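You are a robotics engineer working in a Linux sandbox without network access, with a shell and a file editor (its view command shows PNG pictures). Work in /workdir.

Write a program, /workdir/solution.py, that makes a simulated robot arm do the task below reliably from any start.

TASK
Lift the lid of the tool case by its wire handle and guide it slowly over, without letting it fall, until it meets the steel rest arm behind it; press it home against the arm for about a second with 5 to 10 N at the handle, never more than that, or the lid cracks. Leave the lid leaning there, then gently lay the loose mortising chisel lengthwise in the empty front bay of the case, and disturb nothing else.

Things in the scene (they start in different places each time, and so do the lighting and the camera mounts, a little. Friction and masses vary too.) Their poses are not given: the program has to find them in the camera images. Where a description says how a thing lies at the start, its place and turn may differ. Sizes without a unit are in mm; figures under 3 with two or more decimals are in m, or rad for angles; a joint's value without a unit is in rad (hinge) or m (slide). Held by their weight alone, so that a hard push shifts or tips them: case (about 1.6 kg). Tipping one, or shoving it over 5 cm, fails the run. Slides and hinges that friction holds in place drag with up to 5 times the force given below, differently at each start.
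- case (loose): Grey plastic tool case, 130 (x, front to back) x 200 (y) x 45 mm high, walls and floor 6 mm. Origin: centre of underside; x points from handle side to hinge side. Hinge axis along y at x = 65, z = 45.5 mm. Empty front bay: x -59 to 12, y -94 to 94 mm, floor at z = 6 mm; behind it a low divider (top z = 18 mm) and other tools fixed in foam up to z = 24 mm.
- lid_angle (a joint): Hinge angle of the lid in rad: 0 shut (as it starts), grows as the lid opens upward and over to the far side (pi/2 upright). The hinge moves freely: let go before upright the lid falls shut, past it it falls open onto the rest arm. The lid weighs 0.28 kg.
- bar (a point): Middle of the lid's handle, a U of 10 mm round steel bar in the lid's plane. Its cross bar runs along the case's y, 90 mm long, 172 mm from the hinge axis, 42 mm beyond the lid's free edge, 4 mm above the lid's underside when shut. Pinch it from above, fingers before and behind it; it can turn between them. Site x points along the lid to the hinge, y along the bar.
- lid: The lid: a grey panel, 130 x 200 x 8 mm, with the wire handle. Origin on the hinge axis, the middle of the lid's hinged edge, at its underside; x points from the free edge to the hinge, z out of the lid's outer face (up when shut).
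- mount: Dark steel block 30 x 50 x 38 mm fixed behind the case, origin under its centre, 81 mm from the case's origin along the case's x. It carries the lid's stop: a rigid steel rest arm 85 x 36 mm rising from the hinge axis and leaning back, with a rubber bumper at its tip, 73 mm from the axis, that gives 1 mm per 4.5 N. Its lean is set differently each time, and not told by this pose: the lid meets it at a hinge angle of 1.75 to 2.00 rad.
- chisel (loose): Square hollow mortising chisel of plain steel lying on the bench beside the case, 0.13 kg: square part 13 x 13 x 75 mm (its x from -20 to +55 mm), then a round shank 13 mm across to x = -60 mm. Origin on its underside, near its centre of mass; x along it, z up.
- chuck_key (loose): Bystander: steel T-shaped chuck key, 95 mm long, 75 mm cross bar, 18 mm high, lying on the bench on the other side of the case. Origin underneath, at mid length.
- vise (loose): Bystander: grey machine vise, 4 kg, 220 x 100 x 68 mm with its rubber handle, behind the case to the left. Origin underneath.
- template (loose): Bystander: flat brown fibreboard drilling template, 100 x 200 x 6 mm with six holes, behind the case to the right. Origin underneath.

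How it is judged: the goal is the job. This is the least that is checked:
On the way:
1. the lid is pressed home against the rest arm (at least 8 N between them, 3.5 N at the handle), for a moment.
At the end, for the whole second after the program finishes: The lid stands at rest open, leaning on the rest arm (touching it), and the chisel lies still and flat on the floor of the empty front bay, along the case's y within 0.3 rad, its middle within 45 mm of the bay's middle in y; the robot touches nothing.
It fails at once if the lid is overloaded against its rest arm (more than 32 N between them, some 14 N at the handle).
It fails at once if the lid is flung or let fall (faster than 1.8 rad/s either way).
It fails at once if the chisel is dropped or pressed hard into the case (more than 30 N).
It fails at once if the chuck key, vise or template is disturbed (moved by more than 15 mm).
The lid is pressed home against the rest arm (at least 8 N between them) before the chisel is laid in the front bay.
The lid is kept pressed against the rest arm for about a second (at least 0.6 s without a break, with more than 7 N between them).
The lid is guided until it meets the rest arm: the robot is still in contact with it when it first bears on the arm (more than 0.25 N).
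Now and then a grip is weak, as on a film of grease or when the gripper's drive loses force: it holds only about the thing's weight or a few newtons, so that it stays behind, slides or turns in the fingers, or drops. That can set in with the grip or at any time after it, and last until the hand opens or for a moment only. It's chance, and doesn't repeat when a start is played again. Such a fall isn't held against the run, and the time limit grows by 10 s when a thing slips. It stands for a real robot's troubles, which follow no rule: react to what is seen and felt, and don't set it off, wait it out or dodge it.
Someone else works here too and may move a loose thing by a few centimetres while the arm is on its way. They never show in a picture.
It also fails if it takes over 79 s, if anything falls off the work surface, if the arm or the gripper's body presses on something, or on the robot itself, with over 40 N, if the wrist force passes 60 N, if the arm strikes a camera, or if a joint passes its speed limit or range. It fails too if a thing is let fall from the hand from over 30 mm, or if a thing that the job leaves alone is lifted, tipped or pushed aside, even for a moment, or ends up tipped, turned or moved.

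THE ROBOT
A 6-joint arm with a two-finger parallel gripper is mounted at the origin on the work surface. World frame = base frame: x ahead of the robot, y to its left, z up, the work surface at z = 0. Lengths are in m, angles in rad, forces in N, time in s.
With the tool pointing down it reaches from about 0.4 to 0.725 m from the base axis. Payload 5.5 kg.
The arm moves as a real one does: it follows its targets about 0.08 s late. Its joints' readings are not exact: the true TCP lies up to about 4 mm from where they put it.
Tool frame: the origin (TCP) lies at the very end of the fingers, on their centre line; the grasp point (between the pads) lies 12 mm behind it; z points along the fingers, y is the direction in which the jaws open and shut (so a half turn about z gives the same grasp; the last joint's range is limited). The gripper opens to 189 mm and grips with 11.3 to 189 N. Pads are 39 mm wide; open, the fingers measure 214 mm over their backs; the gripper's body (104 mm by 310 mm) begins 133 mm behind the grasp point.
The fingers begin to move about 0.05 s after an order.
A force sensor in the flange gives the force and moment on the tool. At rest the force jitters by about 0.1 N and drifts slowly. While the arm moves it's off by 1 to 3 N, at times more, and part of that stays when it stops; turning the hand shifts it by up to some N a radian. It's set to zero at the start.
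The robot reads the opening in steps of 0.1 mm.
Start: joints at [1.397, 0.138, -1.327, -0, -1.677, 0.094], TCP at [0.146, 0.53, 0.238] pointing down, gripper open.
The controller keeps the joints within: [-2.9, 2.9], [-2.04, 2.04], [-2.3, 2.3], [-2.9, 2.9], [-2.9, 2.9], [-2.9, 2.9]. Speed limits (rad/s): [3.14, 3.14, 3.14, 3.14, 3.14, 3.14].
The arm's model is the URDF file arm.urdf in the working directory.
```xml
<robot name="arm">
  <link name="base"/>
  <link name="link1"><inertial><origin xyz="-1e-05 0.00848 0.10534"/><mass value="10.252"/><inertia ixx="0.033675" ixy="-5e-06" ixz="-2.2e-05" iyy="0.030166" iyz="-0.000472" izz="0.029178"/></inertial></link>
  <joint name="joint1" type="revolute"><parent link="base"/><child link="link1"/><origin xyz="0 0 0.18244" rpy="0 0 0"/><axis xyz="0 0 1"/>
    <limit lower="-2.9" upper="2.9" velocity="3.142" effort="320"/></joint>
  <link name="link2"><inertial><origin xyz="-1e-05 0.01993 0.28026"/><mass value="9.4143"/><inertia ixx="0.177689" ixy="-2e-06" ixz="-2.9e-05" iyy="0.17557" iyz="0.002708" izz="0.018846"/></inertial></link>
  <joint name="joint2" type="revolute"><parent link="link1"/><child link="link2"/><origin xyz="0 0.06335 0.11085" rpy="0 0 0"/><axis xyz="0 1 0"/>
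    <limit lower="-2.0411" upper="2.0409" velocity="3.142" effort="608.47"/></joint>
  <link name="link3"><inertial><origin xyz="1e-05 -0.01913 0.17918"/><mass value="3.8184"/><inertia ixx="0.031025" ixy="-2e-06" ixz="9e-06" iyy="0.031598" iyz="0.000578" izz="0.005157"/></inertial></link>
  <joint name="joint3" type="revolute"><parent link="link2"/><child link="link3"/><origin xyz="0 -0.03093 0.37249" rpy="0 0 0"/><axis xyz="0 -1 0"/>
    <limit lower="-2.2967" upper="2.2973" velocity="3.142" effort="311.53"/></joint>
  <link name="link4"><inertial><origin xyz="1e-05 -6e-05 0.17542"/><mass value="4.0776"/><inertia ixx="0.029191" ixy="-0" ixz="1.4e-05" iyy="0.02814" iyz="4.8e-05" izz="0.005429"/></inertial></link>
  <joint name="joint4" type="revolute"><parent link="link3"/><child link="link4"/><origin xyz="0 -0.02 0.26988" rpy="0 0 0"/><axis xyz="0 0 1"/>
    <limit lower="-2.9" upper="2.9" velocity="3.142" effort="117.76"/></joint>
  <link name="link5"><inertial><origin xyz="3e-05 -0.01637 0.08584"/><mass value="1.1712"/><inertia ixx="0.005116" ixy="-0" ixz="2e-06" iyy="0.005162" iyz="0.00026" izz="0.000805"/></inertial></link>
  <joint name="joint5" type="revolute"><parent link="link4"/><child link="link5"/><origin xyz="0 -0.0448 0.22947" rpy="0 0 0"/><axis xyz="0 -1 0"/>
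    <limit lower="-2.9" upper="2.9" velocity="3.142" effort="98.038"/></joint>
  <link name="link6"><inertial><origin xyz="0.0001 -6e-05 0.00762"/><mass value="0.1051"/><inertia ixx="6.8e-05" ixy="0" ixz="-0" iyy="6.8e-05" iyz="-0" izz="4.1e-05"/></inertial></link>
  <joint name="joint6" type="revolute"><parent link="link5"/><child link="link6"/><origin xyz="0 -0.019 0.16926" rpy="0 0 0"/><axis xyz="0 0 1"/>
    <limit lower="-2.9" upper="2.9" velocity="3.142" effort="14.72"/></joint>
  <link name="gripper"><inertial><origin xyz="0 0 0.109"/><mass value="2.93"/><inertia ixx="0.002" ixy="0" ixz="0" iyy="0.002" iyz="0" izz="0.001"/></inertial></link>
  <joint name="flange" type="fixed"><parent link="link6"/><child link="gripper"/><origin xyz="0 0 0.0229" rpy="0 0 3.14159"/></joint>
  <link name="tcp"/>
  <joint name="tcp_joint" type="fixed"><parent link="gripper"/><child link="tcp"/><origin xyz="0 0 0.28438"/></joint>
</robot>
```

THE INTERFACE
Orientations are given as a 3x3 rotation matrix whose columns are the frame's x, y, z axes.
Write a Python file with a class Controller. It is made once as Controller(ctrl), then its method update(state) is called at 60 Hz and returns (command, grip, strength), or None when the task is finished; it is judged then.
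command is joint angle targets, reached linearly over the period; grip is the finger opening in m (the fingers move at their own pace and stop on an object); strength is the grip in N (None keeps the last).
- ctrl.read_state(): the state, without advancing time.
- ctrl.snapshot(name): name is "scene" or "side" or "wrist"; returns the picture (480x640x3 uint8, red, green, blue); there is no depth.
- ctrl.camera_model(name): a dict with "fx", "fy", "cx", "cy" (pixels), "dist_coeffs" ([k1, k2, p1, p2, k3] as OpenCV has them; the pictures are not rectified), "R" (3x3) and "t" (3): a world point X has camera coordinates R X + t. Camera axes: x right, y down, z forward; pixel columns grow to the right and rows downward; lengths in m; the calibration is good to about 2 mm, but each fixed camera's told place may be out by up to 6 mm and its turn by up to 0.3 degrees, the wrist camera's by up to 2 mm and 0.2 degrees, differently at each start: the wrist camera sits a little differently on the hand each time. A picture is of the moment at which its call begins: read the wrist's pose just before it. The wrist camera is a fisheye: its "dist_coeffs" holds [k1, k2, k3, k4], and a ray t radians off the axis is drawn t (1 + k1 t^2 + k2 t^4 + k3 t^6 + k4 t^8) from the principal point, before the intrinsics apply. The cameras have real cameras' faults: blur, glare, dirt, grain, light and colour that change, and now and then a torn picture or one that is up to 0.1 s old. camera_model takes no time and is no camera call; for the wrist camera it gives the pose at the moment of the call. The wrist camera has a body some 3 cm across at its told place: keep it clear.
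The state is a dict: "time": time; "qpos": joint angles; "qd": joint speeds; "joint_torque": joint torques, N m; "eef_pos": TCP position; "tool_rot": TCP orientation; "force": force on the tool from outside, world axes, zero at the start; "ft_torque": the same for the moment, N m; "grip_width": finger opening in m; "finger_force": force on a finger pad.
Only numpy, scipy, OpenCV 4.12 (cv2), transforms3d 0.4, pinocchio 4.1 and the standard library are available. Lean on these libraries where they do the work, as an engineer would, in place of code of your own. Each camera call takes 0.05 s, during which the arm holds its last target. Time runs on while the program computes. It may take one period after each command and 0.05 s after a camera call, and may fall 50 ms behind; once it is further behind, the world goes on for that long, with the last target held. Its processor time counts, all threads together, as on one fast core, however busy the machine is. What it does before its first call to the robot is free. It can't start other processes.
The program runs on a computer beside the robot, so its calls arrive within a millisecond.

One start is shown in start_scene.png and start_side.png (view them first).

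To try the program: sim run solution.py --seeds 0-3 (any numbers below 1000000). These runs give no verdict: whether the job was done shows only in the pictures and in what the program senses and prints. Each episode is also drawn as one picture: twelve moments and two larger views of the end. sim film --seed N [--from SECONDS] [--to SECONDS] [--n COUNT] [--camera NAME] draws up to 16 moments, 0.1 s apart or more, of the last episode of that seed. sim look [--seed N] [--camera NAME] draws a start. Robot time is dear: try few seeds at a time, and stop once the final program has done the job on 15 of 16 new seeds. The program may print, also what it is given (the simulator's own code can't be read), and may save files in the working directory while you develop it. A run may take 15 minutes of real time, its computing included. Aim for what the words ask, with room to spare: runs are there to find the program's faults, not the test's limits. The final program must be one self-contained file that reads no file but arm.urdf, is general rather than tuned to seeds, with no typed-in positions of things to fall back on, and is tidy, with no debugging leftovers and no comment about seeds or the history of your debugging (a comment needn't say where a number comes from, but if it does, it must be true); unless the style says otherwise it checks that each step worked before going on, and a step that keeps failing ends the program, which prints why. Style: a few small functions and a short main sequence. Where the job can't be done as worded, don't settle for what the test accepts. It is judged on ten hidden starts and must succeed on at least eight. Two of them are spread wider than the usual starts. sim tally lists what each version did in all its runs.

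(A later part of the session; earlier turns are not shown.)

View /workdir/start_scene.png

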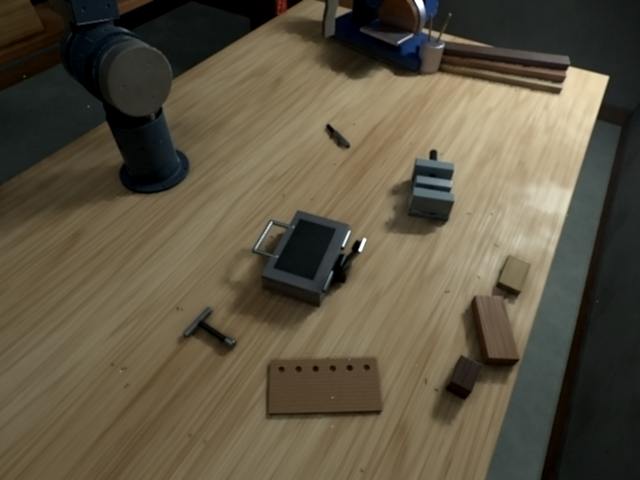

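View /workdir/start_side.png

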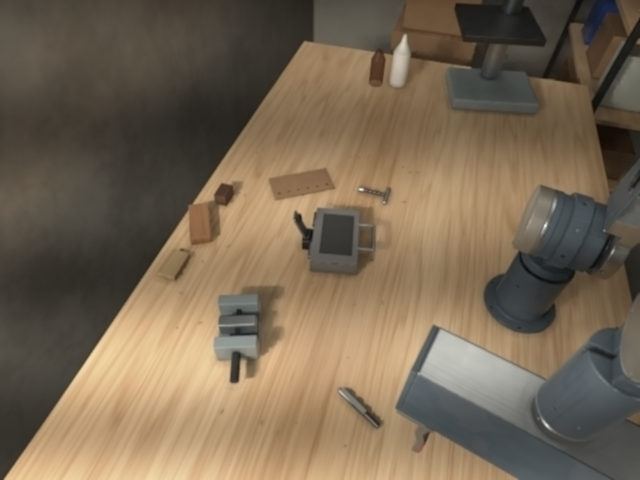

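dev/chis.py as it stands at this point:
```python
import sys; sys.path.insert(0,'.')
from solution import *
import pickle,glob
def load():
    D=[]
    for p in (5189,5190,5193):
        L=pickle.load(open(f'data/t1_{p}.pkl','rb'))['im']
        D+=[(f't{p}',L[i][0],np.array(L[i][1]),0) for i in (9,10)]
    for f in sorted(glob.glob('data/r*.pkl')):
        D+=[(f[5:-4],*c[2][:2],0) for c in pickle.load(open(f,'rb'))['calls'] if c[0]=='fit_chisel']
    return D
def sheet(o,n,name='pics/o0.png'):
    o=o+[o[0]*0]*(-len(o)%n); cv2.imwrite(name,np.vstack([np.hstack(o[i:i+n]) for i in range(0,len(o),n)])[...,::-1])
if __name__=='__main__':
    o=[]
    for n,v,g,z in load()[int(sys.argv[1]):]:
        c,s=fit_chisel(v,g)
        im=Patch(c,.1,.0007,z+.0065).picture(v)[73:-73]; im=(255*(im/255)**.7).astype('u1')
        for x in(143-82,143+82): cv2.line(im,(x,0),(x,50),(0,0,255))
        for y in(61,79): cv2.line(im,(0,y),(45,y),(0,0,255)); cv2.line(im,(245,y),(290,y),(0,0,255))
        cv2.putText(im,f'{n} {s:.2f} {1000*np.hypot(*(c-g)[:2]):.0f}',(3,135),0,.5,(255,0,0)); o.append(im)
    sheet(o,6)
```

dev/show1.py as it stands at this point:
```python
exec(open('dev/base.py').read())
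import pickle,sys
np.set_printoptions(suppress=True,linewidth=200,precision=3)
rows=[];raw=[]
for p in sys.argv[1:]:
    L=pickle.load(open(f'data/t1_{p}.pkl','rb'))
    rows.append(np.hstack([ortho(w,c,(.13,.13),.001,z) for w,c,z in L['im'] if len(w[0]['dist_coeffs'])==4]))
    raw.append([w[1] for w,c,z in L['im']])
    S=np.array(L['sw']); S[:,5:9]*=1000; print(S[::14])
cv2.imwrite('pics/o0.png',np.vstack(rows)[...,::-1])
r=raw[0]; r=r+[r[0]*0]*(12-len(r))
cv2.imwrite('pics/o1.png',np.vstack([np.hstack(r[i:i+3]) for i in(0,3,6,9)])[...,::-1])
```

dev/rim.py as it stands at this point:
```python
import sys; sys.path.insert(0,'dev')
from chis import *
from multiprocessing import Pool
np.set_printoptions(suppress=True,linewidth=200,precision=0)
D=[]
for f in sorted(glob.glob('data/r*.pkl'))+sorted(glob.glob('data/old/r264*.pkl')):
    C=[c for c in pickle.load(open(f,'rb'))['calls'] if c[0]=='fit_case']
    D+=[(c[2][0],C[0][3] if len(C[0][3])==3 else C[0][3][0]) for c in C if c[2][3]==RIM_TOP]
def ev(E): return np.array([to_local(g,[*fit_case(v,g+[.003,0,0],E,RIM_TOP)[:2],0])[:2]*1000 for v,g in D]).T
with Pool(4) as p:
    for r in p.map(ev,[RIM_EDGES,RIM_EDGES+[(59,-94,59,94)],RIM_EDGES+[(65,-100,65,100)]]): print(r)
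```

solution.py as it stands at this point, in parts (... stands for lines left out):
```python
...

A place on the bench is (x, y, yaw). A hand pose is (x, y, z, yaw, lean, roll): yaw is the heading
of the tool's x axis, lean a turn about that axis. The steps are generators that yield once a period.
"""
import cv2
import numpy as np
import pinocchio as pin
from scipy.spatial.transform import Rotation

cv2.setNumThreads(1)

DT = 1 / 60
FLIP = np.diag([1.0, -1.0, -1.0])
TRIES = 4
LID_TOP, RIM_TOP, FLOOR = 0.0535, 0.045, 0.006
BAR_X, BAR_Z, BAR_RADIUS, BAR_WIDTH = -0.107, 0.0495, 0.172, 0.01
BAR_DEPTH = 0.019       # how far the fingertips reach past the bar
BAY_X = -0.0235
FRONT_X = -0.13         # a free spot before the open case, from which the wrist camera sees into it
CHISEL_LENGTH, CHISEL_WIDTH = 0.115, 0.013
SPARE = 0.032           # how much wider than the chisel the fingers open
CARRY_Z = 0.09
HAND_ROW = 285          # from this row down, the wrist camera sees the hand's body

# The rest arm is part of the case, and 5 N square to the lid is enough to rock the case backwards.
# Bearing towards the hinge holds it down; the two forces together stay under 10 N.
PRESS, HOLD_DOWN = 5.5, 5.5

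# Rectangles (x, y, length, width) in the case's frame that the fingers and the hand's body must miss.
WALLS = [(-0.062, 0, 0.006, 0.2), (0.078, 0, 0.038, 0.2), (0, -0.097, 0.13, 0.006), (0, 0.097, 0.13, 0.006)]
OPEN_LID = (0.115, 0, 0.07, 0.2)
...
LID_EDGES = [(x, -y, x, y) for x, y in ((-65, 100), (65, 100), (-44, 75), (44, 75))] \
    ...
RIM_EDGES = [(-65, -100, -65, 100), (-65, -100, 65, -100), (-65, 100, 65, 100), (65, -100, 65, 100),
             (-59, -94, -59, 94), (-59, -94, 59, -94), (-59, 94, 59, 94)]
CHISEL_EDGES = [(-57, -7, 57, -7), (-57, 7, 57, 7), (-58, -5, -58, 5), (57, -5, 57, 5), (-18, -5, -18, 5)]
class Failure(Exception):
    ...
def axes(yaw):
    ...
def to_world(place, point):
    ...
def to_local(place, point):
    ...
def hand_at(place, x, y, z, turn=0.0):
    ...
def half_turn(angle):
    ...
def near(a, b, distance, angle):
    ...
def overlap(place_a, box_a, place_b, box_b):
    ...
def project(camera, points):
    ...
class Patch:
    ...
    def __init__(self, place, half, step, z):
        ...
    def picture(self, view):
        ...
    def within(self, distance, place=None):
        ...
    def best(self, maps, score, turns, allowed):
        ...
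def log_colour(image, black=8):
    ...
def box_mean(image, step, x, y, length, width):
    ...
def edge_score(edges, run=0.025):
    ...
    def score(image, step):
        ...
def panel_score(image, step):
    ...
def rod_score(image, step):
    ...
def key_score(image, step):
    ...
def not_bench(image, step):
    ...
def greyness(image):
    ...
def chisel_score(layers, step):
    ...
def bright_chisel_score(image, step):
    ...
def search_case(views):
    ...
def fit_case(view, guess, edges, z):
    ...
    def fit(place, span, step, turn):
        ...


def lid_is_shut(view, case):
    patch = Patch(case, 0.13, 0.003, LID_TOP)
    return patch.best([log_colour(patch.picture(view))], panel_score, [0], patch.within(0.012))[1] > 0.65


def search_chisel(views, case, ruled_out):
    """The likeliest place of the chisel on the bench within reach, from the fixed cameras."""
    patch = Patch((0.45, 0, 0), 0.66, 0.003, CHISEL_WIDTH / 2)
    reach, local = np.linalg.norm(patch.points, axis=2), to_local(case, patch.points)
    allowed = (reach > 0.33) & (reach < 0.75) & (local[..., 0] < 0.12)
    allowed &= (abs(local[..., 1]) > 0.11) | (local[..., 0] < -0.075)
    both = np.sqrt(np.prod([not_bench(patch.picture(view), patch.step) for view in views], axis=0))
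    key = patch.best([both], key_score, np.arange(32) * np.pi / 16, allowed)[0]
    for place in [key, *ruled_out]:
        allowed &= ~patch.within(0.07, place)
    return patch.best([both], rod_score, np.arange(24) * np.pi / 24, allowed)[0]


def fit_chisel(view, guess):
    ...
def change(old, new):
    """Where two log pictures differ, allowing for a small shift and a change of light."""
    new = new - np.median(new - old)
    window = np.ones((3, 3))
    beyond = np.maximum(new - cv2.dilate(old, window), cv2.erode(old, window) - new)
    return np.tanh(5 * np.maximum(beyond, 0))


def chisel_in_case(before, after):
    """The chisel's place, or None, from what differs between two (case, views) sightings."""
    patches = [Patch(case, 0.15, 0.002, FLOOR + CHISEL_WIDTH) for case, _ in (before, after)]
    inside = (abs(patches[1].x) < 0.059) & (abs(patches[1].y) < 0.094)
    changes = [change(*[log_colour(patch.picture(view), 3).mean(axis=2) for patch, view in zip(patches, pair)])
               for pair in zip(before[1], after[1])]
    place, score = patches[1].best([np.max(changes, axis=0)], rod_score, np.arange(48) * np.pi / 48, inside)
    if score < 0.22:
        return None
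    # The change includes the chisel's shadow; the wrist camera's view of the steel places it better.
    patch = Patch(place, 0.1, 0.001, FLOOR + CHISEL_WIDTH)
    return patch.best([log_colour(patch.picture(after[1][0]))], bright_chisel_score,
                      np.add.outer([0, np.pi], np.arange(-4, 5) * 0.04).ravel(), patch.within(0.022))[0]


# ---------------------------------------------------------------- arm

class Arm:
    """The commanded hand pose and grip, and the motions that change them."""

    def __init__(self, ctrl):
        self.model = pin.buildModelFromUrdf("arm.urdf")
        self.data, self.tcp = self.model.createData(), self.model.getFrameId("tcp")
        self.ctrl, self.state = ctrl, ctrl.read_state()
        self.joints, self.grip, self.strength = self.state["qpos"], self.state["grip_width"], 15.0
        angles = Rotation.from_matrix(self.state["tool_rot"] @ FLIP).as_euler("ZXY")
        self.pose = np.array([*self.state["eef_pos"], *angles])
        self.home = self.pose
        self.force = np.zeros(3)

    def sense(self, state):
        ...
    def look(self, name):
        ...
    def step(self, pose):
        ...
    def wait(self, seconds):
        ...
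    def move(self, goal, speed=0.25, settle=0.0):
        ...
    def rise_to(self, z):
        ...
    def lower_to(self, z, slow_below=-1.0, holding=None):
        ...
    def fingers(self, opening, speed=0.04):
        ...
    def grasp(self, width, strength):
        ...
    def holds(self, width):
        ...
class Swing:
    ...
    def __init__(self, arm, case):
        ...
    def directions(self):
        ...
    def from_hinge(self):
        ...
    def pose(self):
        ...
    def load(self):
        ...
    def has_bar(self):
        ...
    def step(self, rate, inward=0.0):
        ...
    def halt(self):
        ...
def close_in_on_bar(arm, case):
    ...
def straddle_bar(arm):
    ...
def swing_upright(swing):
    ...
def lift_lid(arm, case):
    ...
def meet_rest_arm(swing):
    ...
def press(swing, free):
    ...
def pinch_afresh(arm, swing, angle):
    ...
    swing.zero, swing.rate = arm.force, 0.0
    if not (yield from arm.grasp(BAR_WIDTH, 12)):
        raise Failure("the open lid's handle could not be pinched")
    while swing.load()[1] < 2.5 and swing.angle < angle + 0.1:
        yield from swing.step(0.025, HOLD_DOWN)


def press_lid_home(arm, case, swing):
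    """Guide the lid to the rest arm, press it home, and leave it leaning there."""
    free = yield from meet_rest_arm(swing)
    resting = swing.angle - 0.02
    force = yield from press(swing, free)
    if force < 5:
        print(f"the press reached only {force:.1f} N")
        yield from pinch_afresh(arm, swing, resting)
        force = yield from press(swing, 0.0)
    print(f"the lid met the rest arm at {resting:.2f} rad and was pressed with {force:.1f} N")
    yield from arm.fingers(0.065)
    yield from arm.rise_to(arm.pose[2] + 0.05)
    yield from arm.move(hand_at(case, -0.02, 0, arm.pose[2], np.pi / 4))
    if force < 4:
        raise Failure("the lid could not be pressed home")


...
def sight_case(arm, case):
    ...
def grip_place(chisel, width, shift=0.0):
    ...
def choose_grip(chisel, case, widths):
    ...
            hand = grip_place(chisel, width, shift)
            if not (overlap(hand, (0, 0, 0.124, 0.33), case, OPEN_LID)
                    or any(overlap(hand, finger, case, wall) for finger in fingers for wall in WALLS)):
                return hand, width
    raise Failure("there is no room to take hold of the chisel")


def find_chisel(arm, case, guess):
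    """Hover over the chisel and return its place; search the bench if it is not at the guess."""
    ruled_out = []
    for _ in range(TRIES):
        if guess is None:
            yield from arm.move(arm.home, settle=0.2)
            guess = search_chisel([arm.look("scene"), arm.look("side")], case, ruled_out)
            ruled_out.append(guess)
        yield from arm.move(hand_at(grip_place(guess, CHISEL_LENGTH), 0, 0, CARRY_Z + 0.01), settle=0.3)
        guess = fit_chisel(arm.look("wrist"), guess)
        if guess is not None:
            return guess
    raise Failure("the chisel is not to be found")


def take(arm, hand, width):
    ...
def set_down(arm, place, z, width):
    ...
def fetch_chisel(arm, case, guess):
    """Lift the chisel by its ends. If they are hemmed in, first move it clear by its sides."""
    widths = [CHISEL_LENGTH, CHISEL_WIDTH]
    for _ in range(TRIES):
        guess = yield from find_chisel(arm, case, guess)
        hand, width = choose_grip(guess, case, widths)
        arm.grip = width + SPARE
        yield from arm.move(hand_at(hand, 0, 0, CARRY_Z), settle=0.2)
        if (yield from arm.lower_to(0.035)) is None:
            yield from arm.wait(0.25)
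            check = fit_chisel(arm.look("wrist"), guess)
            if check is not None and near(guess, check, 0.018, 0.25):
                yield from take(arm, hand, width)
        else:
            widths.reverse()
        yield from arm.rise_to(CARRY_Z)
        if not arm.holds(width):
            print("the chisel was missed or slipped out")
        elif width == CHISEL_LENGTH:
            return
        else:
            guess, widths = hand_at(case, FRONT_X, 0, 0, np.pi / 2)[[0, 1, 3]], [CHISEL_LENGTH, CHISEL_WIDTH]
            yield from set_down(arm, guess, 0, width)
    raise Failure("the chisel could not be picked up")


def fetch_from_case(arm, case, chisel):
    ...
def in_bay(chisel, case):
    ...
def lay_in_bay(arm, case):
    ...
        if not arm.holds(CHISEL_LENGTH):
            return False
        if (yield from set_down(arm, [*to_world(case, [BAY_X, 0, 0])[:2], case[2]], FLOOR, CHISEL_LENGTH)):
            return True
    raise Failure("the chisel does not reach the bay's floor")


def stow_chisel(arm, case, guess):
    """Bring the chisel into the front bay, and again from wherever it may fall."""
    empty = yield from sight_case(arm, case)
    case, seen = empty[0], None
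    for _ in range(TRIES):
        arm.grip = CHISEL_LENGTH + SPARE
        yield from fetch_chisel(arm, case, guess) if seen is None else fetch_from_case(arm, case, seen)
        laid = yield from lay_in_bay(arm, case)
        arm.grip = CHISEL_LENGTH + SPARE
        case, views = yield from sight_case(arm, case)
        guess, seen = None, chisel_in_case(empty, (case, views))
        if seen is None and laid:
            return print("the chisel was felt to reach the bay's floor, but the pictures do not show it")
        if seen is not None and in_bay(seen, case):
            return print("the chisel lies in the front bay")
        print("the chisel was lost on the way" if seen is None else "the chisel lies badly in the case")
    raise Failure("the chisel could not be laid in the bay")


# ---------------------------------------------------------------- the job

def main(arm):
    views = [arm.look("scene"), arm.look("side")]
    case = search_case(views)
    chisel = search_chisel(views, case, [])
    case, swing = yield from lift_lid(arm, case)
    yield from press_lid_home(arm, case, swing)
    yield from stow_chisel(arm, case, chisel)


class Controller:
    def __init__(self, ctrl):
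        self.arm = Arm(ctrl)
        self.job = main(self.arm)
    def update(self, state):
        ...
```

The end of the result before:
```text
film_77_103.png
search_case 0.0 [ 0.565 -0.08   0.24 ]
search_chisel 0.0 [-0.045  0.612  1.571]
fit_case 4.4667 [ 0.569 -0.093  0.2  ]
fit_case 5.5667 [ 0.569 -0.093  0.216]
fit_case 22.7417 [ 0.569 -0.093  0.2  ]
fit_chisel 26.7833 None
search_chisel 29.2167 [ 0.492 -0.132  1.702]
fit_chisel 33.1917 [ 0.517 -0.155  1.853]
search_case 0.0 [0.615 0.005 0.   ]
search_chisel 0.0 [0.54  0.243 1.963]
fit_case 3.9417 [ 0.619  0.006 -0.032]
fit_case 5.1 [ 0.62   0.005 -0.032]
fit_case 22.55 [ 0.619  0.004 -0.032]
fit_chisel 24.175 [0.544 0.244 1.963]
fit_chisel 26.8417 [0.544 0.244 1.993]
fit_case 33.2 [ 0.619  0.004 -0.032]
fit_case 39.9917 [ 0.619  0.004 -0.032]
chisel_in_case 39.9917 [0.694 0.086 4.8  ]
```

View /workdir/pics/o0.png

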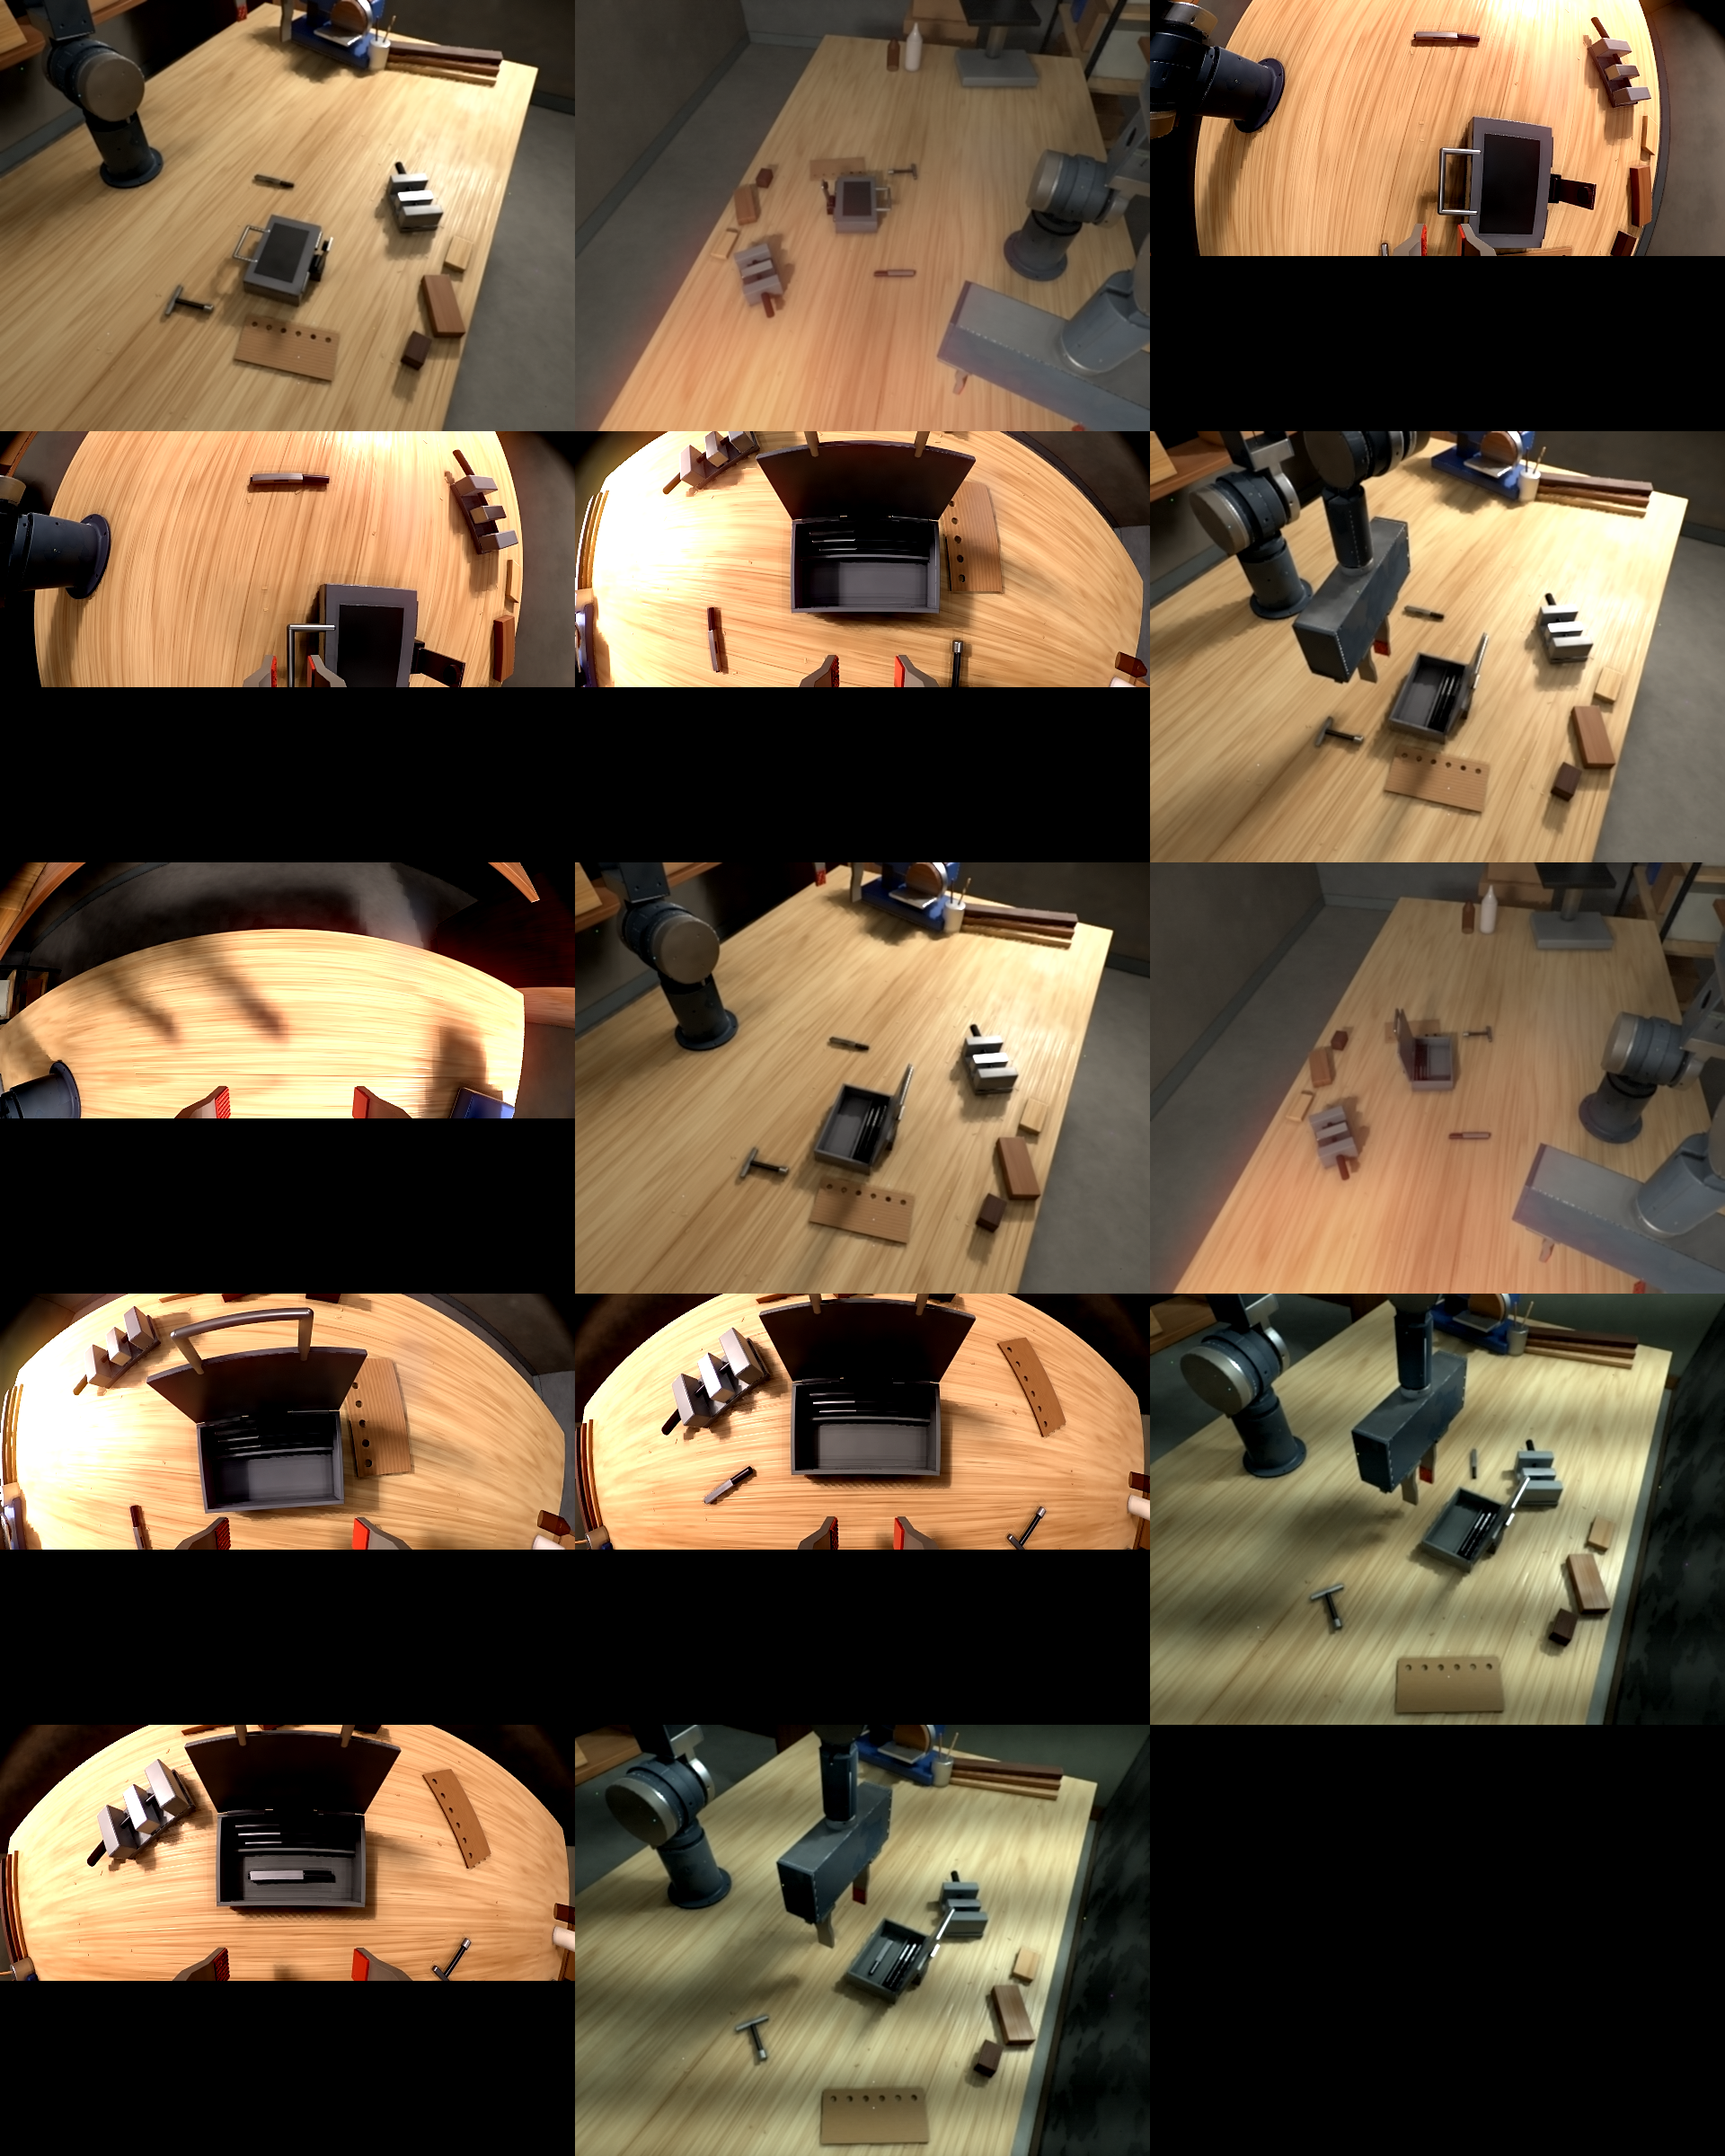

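```bash
cd /workdir; python3 - <<'E'
s=open('solution.py').read()
open('dev/t3.py','w').write(s+'''
def main(arm):
    views = [arm.look("scene"), arm.look("side")]
    case = search_case(views)
    arm.grip=.01
    yield from arm.move(hand_at(case,-.17,0,.26),speed=.4,settle=.3)
    [arm.look(n) for n in ("scene","side","wrist")]
'''+open('dev/tail.py').read().replace("data/r{","data/s{"))
E
sim run dev/t3.py --seeds 1-4 | grep -c ran;  sim run dev/t3.py --seeds 103-103 | grep -c ran; sim run dev/t3.py --seeds 200-214 | grep -c ran
python3 - <<'E'
import sys; sys.path.insert(0,'dev')
from chis import *
c=[c for c in pickle.load(open('data/r23340.pkl','rb'))['calls'] if c[0]=='chisel_in_case'][0]; b,a=c[2]
P=Patch(a[0],.15,.002,.019)
ch=[change(*[log_colour(P.picture(v),3).mean(2) for v in pair]) for pair in zip(b[1],a[1])]
cv2.imwrite('pics/o1.png',cv2.resize((np.hstack(ch)*255).astype('u1'),None,fx=3,fy=3))
o=[]
for f in sorted(glob.glob('data/s*.pkl')):
    L=pickle.load(open(f,'rb')); P=Patch((.45,0,0),.6,.003,.0065)
    F=[not_bench(P.picture(i[3]),.003) for i in L['im'][2:]]
    o.append((np.dstack(F)[:,90:310]*255).astype('u1'))
sheet(o,7)
E
```

View /workdir/pics/o0.png

View /workdir/pics/o1.png

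```text
4
1
15
```

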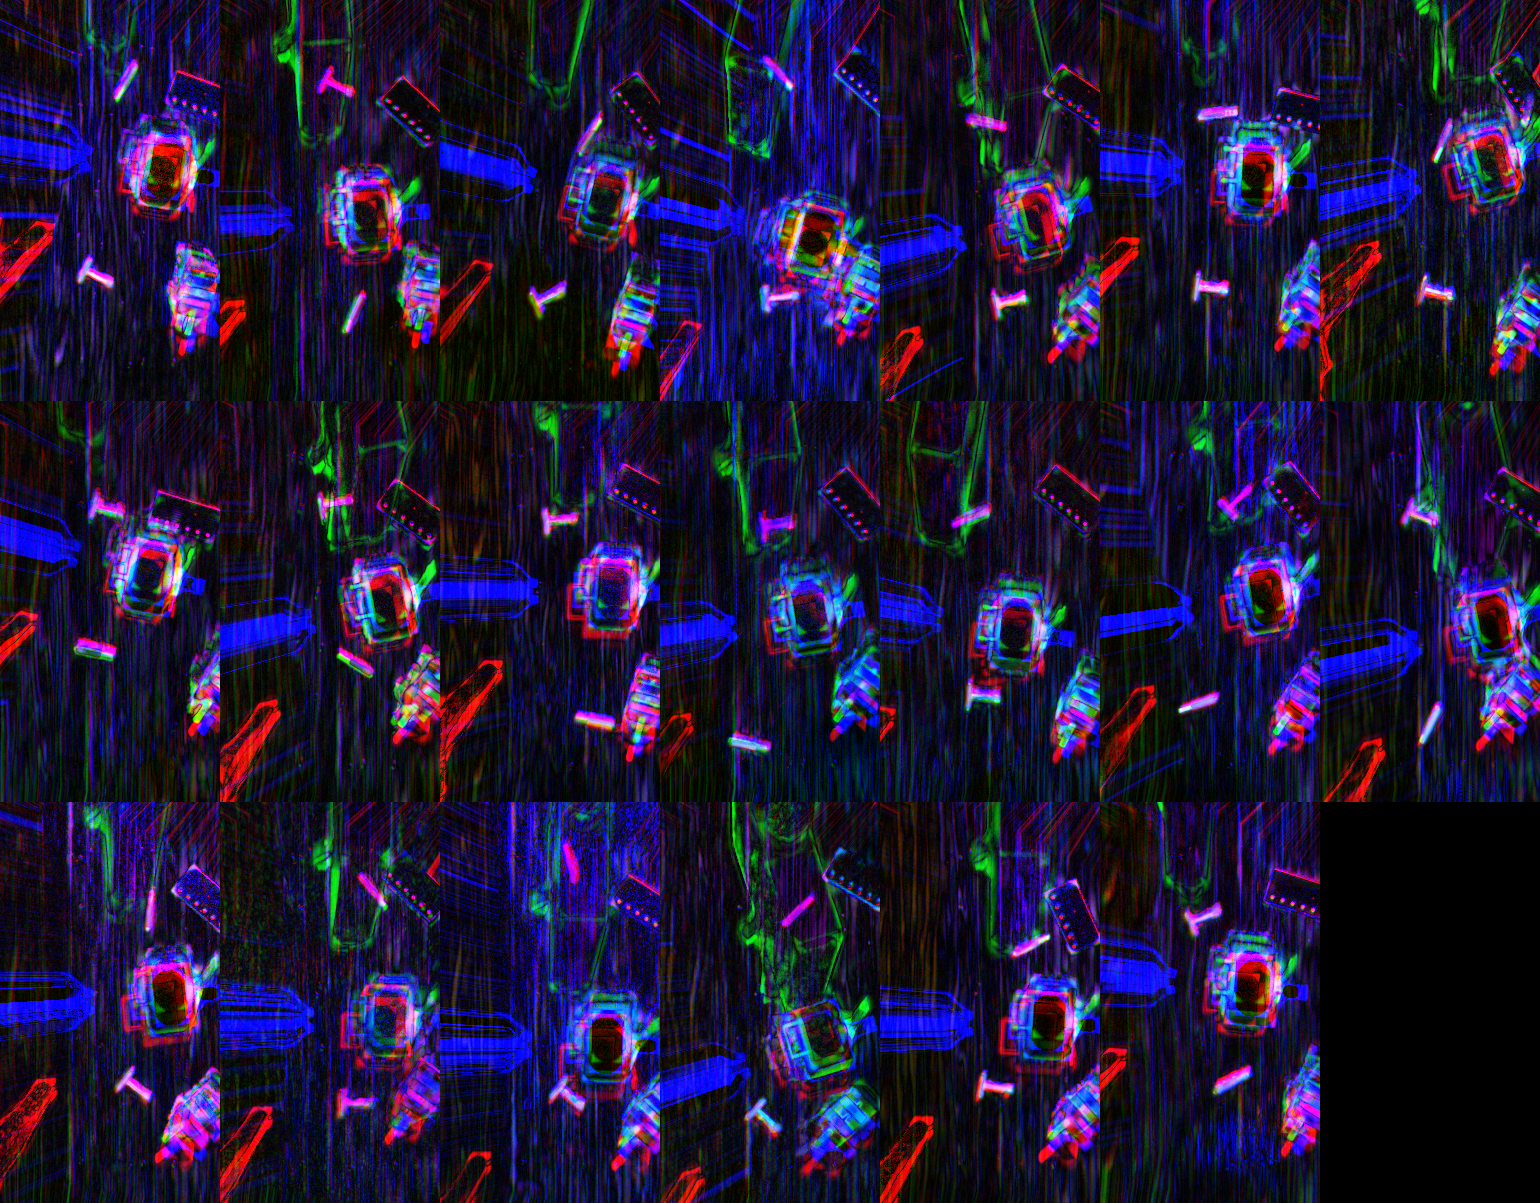

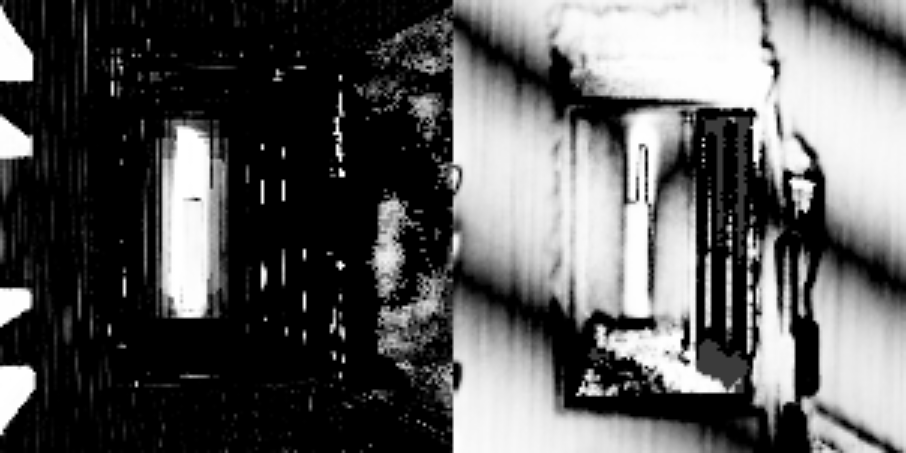

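```bash
cd /workdir; python3 - <<'E'
s=open('solution.py').read()
def rep(a,b):
    global s
    assert s.count(a)==1,a
    s=s.replace(a,b)
def between(a,b,new):
    global s
    i=s.index(a); j=s.index(b,i); s=s[:i]+new+s[j:]
between("def search_chisel","# ---------------------------------------------------------------- arm",'''def off_case(patch, case):
    local = to_local(case, patch.points)
    return (local[..., 0] < -0.07) | (abs(local[..., 1]) > 0.105)


def search_chisel(views, case, ruled_out):
    """The likeliest place of the chisel within reach, from what two of three cameras agree on."""
    patch = Patch((0.45, 0, 0), 0.66, 0.003, CHISEL_WIDTH / 2)
    allowed = patch.within(0.75, np.zeros(2)) & ~patch.within(0.33, np.zeros(2)) & (patch.points[..., 0] > 0.15)
    allowed &= off_case(patch, case) & (to_local(case, patch.points)[..., 0] < 0.12)
    things = np.median([not_bench(patch.picture(view), patch.step) for view in views], axis=0)
    key = patch.best([things], key_score, np.arange(32) * np.pi / 16, allowed)[0]
    for place in [key, *ruled_out]:
        allowed &= ~patch.within(0.07, place)
    return patch.best([things], rod_score, np.arange(24) * np.pi / 24, allowed)[0]


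def fit_chisel(view, guess, case):
    """The chisel's place on the bench near a guess, or None, from the wrist camera."""
    for span, step, turns in ((0.06, 0.002, np.arange(-32, 32) * np.pi / 32),
                              (0.006, 0.001, np.arange(-6, 7) * 0.015)):
        patch = Patch(guess, 0.08 + span, step, CHISEL_WIDTH - 0.003)
        image = patch.picture(view)
        guess, score = patch.best([np.dstack([log_colour(image), greyness(image)])], chisel_score,
                                  turns, patch.within(span) & off_case(patch, case))
    return guess if score > 0.65 else None


def change(old, new):
    """Where two log pictures differ, allowing for a small shift and for uneven changes of light."""
    new = new - cv2.resize(median_filter((new - old)[::3, ::3], 11), new.shape[::-1])
    window = np.ones((3, 3))
    beyond = np.maximum(new - cv2.dilate(old, window), cv2.erode(old, window) - new)
    return np.tanh(5 * np.maximum(beyond, 0))


def chisel_in_case(before, after):
    """The chisel's place, or None, from what differs between two (case, views) sightings."""
    patches = [Patch(case, 0.15, 0.002, FLOOR + CHISEL_WIDTH) for case, _ in (before, after)]
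    inside = (abs(patches[1].x) < 0.055) & (abs(patches[1].y) < 0.06)
    for pair in zip(before[1], after[1]):
        pictures = [log_colour(patch.picture(view), 3).mean(axis=2) for patch, view in zip(patches, pair)]
        place, score = patches[1].best([change(*pictures)], rod_score, np.arange(48) * np.pi / 48, inside)
        if score > 0.25:
            # The change includes the chisel's shadow; the wrist camera's view of the steel places it better.
            patch = Patch(place, 0.1, 0.001, FLOOR + CHISEL_WIDTH)
            turns = np.add.outer([0, np.pi], np.arange(-4, 5) * 0.04).ravel()
            return patch.best([log_colour(patch.picture(after[1][0]))], bright_chisel_score, turns,
                              patch.within(0.022))[0]
    return None


''')
rep("from scipy.spatial","from scipy.ndimage import median_filter\nfrom scipy.spatial")
between("def find_chisel","def take(",'''def survey(arm, case, ruled_out):
    """Look over the whole bench, from high enough for the wrist camera to join in."""
    arm.grip = 0.01
    yield from arm.move(hand_at(case, -0.17, 0, 0.26), settle=0.3)
    views = [arm.look(name) for name in ("wrist", "scene", "side")]
    return search_chisel(views, case, ruled_out)


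def find_chisel(arm, case, guess):
    """Hover over the chisel and return its place; search the bench if it is not at the guess."""
    ruled_out = []
    for _ in range(TRIES):
        if guess is None:
            guess = yield from survey(arm, case, ruled_out)
            ruled_out.append(guess)
        arm.grip = CHISEL_LENGTH + SPARE
        yield from arm.move(hand_at(grip_place(guess, CHISEL_LENGTH), 0, 0, CARRY_Z + 0.01), settle=0.3)
        guess = fit_chisel(arm.look("wrist"), guess, case)
        if guess is not None:
            return guess
    raise Failure("the chisel is not to be found")


''')
rep('fit_chisel(arm.look("wrist"), guess)\n            if check','fit_chisel(arm.look("wrist"), guess, case)\n            if check')
rep("        self.home = self.pose\n","")
rep('''def stow_chisel(arm, case, guess):
    """Bring the chisel into the front bay, and again from wherever it may fall."""
''','''def stow_chisel(arm, case):
    """Bring the chisel into the front bay, and again from wherever it may fall."""
    guess = yield from survey(arm, case, [])
    arm.grip = CHISEL_LENGTH + SPARE
''')
rep('''        arm.grip = CHISEL_LENGTH + SPARE
        yield from fetch_chisel(arm, case, guess) if seen is None else fetch_from_case(arm, case, seen)
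''','''        if seen is None:
            yield from fetch_chisel(arm, case, guess)
        else:
            yield from fetch_from_case(arm, case, seen)
''')
rep('''    views = [arm.look("scene"), arm.look("side")]
    case = search_case(views)
    chisel = search_chisel(views, case, [])
''','''    case = search_case([arm.look("scene"), arm.look("side")])
''')
rep("stow_chisel(arm, case, chisel)","stow_chisel(arm, case)")
rep("    yield from arm.move(hand_at(case, -0.02, 0, arm.pose[2], np.pi / 4))\n","")
rep("def press_lid_home(arm, case, swing)","def press_lid_home(arm, swing)"); rep("press_lid_home(arm, case, swing)","press_lid_home(arm, swing)")
rep("    yield from arm.rise_to(arm.pose[2] + 0.05)\n","    yield from arm.rise_to(SURVEY_Z)\n")
rep("hand_at(case, -0.17, 0, 0.26)","hand_at(case, -0.17, 0, SURVEY_Z)")
rep("CARRY_Z = 0.09\n","CARRY_Z = 0.09          # clears the case and the vise\nSURVEY_Z = 0.26         # clears the open lid's handle\n")
open('solution.py','w').write(s)
E
cat > dev/m.py <<'E'
import sys; sys.path.insert(0,'dev')
from chis import *
np.set_printoptions(suppress=True,linewidth=200,precision=2)
b=Patch.best
def bb(s,*a):
    r=b(s,*a); sc.append(r[1]); return r
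Patch.best=bb
for f in sorted(glob.glob('data/s*.pkl')):
    L=pickle.load(open(f,'rb')); v=[i[3] for i in L['im'][2:]]; c=L['calls'][0][3]; sc=[]
    ch=search_chisel(v,c,[]); k=search_chisel(v,c,[ch]); print(f,ch,k,np.array(sc)[[0,1,3]])
for f in sorted(glob.glob('data/r*.pkl')+glob.glob('data/old/r*.pkl')):
    for c in pickle.load(open(f,'rb'))['calls']:
        if c[0]=='chisel_in_case':
            sc=[]; r=chisel_in_case(*c[2]); case=c[2][1][0]; s1=np.array(sc)
            L=pickle.load(open(f,'rb')); I=[i[3] for i in L['im']]; sc=[]; chisel_in_case(c[2][0],(case,I[-4:-2]))
            print(f,None if r is None else ((to_local(case,[*r[:2],0])*1000).round(),in_bay(r,case)),s1,'empty:',np.array(sc))
E
python3 dev/m.py
```

```text
data/s10124.pkl [ 0.49 -0.35  1.96] [0.64 0.29 1.44] [0.68 0.34 0.22]
data/s10436.pkl [0.52 0.34 1.96] [ 0.35 -0.39  1.57] [0.6  0.45 0.31]
data/s10439.pkl [ 0.57 -0.21  2.09] [0.65 0.33 1.83] [0.54 0.31 0.15]
data/s3259.pkl [ 0.48 -0.38  0.92] [0.19 0.49 2.09] [0.46 0.41 0.19]
data/s3262.pkl [ 0.44 -0.23  0.13] [ 0.4  -0.41  1.57] [0.56 0.42 0.19]
data/s3263.pkl [ 0.48 -0.27  0.  ] [0.44 0.41 1.57] [0.51 0.44 0.19]
data/s3265.pkl [ 0.49 -0.17  1.96] [ 0.49 -0.47  1.57] [0.44 0.41 0.23]
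data/s6603.pkl [0.41 0.14 0.26] [ 0.64 -0.32  0.26] [0.49 0.53 0.2 ]
data/s7333.pkl [0.53 0.18 0.52] [0.48 0.45 1.57] [0.55 0.47 0.19]
data/s7335.pkl [0.58 0.35 0.13] [0.71 0.22 1.96] [0.62 0.54 0.17]
data/s7336.pkl [0.39 0.43 0.13] [0.68 0.23 2.49] [0.42 0.29 0.16]
data/s7337.pkl [ 0.39 -0.25  2.75] [ 0.52 -0.01  3.01] [0.45 0.44 0.14]
data/s8366.pkl [0.41 0.3  2.75] [0.66 0.34 1.7 ] [0.66 0.52 0.16]
data/s8369.pkl [0.45 0.37 2.09] [ 0.42 -0.46  1.57] [0.46 0.43 0.27]
data/s8372.pkl [ 0.57 -0.29  1.57] [ 0.33 -0.56  1.57] [0.67 0.48 0.35]
data/s8375.pkl [ 0.58 -0.34  0.92] [ 0.44 -0.44  1.57] [0.55 0.48 0.17]
data/s9278.pkl [ 0.51 -0.42  1.31] [ 0.34 -0.55  1.57] [0.46 0.39 0.25]
data/s9398.pkl [ 0.53 -0.28  2.36] [ 0.38 -0.5   1.57] [0.48 0.51 0.19]
data/s9401.pkl [ 0.57 -0.17  2.62] [0.69 0.28 2.49] [0.51 0.55 0.14]
data/s9405.pkl [0.52 0.23 2.75] [ 0.54 -0.4   1.57] [0.68 0.58 0.21]
data/old/r14692.pkl (array([-23.,  -1.,   0.]), np.True_) [0.52 1.09] empty: [0.49 0.45]
data/old/r15991.pkl (array([-25.,  -4.,   0.]), np.True_) [0.71 1.24] empty: [0.03 0.01]
data/old/r17173.pkl (array([19., -7.,  0.]), np.False_) [0.03 0.47 0.69] empty: [0.09 0.37 0.74]
data/old/r17173.pkl (array([-17.,  -3.,   0.]), np.True_) [0.66 1.26] empty: [0.08 0.4  0.74]
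data/old/r18668.pkl (array([16., -2.,  0.]), np.False_) [0.52 1.05] empty: [0.53 1.07]
data/old/r19809.pkl (array([-5.,  1.,  0.]), np.True_) [0.5  1.27] empty: [0.47 1.26]
data/old/r5865.pkl None [0.24 0.16] empty: [0.49 0.76]
data/old/r5866.pkl (array([-22.,  -3.,   0.]), np.True_) [0.58 1.29] empty: [0.06 0.08]
data/old/r5867.pkl (array([-17.,  -1.,   0.]), np.True_) [0.55 1.07] empty: [0.16 0.05]
data/old/r5869.pkl (array([-24.,   0.,   0.]), np.True_) [0.69 1.18] empty: [0.06 0.01]
data/old/r7893.pkl (array([-24.,  -0.,   0.]), np.True_) [0.7 1.1] empty: [0.1  0.05]
data/old/r7949.pkl (array([-22.,  -1.,   0.]), np.True_) [0.71 1.19] empty: [0.08 0.05]
data/old/r7952.pkl (array([-23.,  -2.,   0.]), np.True_) [0.68 1.16] empty: [0.04 0.02]
data/old/r7955.pkl (array([-24.,  -1.,   0.]), np.True_) [0.77 1.17] empty: [0.04 0.01]
data/r20962.pkl (array([-25.,  -4.,   0.]), np.True_) [0.41 1.  ] empty: [0.15 0.13]
data/r20963.pkl (array([-24.,   0.,   0.]), np.True_) [0.77 1.09] empty: [0.04 0.  ]
data/r20966.pkl (array([-25.,  -0.,   0.]), np.True_) [0.75 1.07] empty: [0.05 0.01]
data/r22914.pkl (array([-23.,   0.,   0.]), np.True_) [0.74 1.04] empty: [0.04 0.04]
data/r23337.pkl (array([-24.,  -3.,   0.]), np.True_) [0.75 1.04] empty: [0.1  0.06]
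data/r23340.pkl (array([-23.,  -1.,   0.]), np.True_) [0.74 1.21] empty: [0.03 0.14]
data/r23755.pkl (array([-25.,  -1.,   0.]), np.True_) [0.64 1.26] empty: [0.07 0.04]
data/r25379.pkl (array([-25.,  -0.,   0.]), np.True_) [0.67 1.12] empty: [0.06 0.01]
data/r25802.pkl (array([-24.,  -3.,   0.]), np.True_) [0.71 1.16] empty: [0.05 0.09]
data/r25805.pkl (array([-24.,  -0.,   0.]), np.True_) [0.6  0.96] empty: [0.09 0.  ]
data/r26220.pkl (array([-24.,  -1.,   0.]), np.True_) [0.67 1.06] empty: [0.11 0.01]
```

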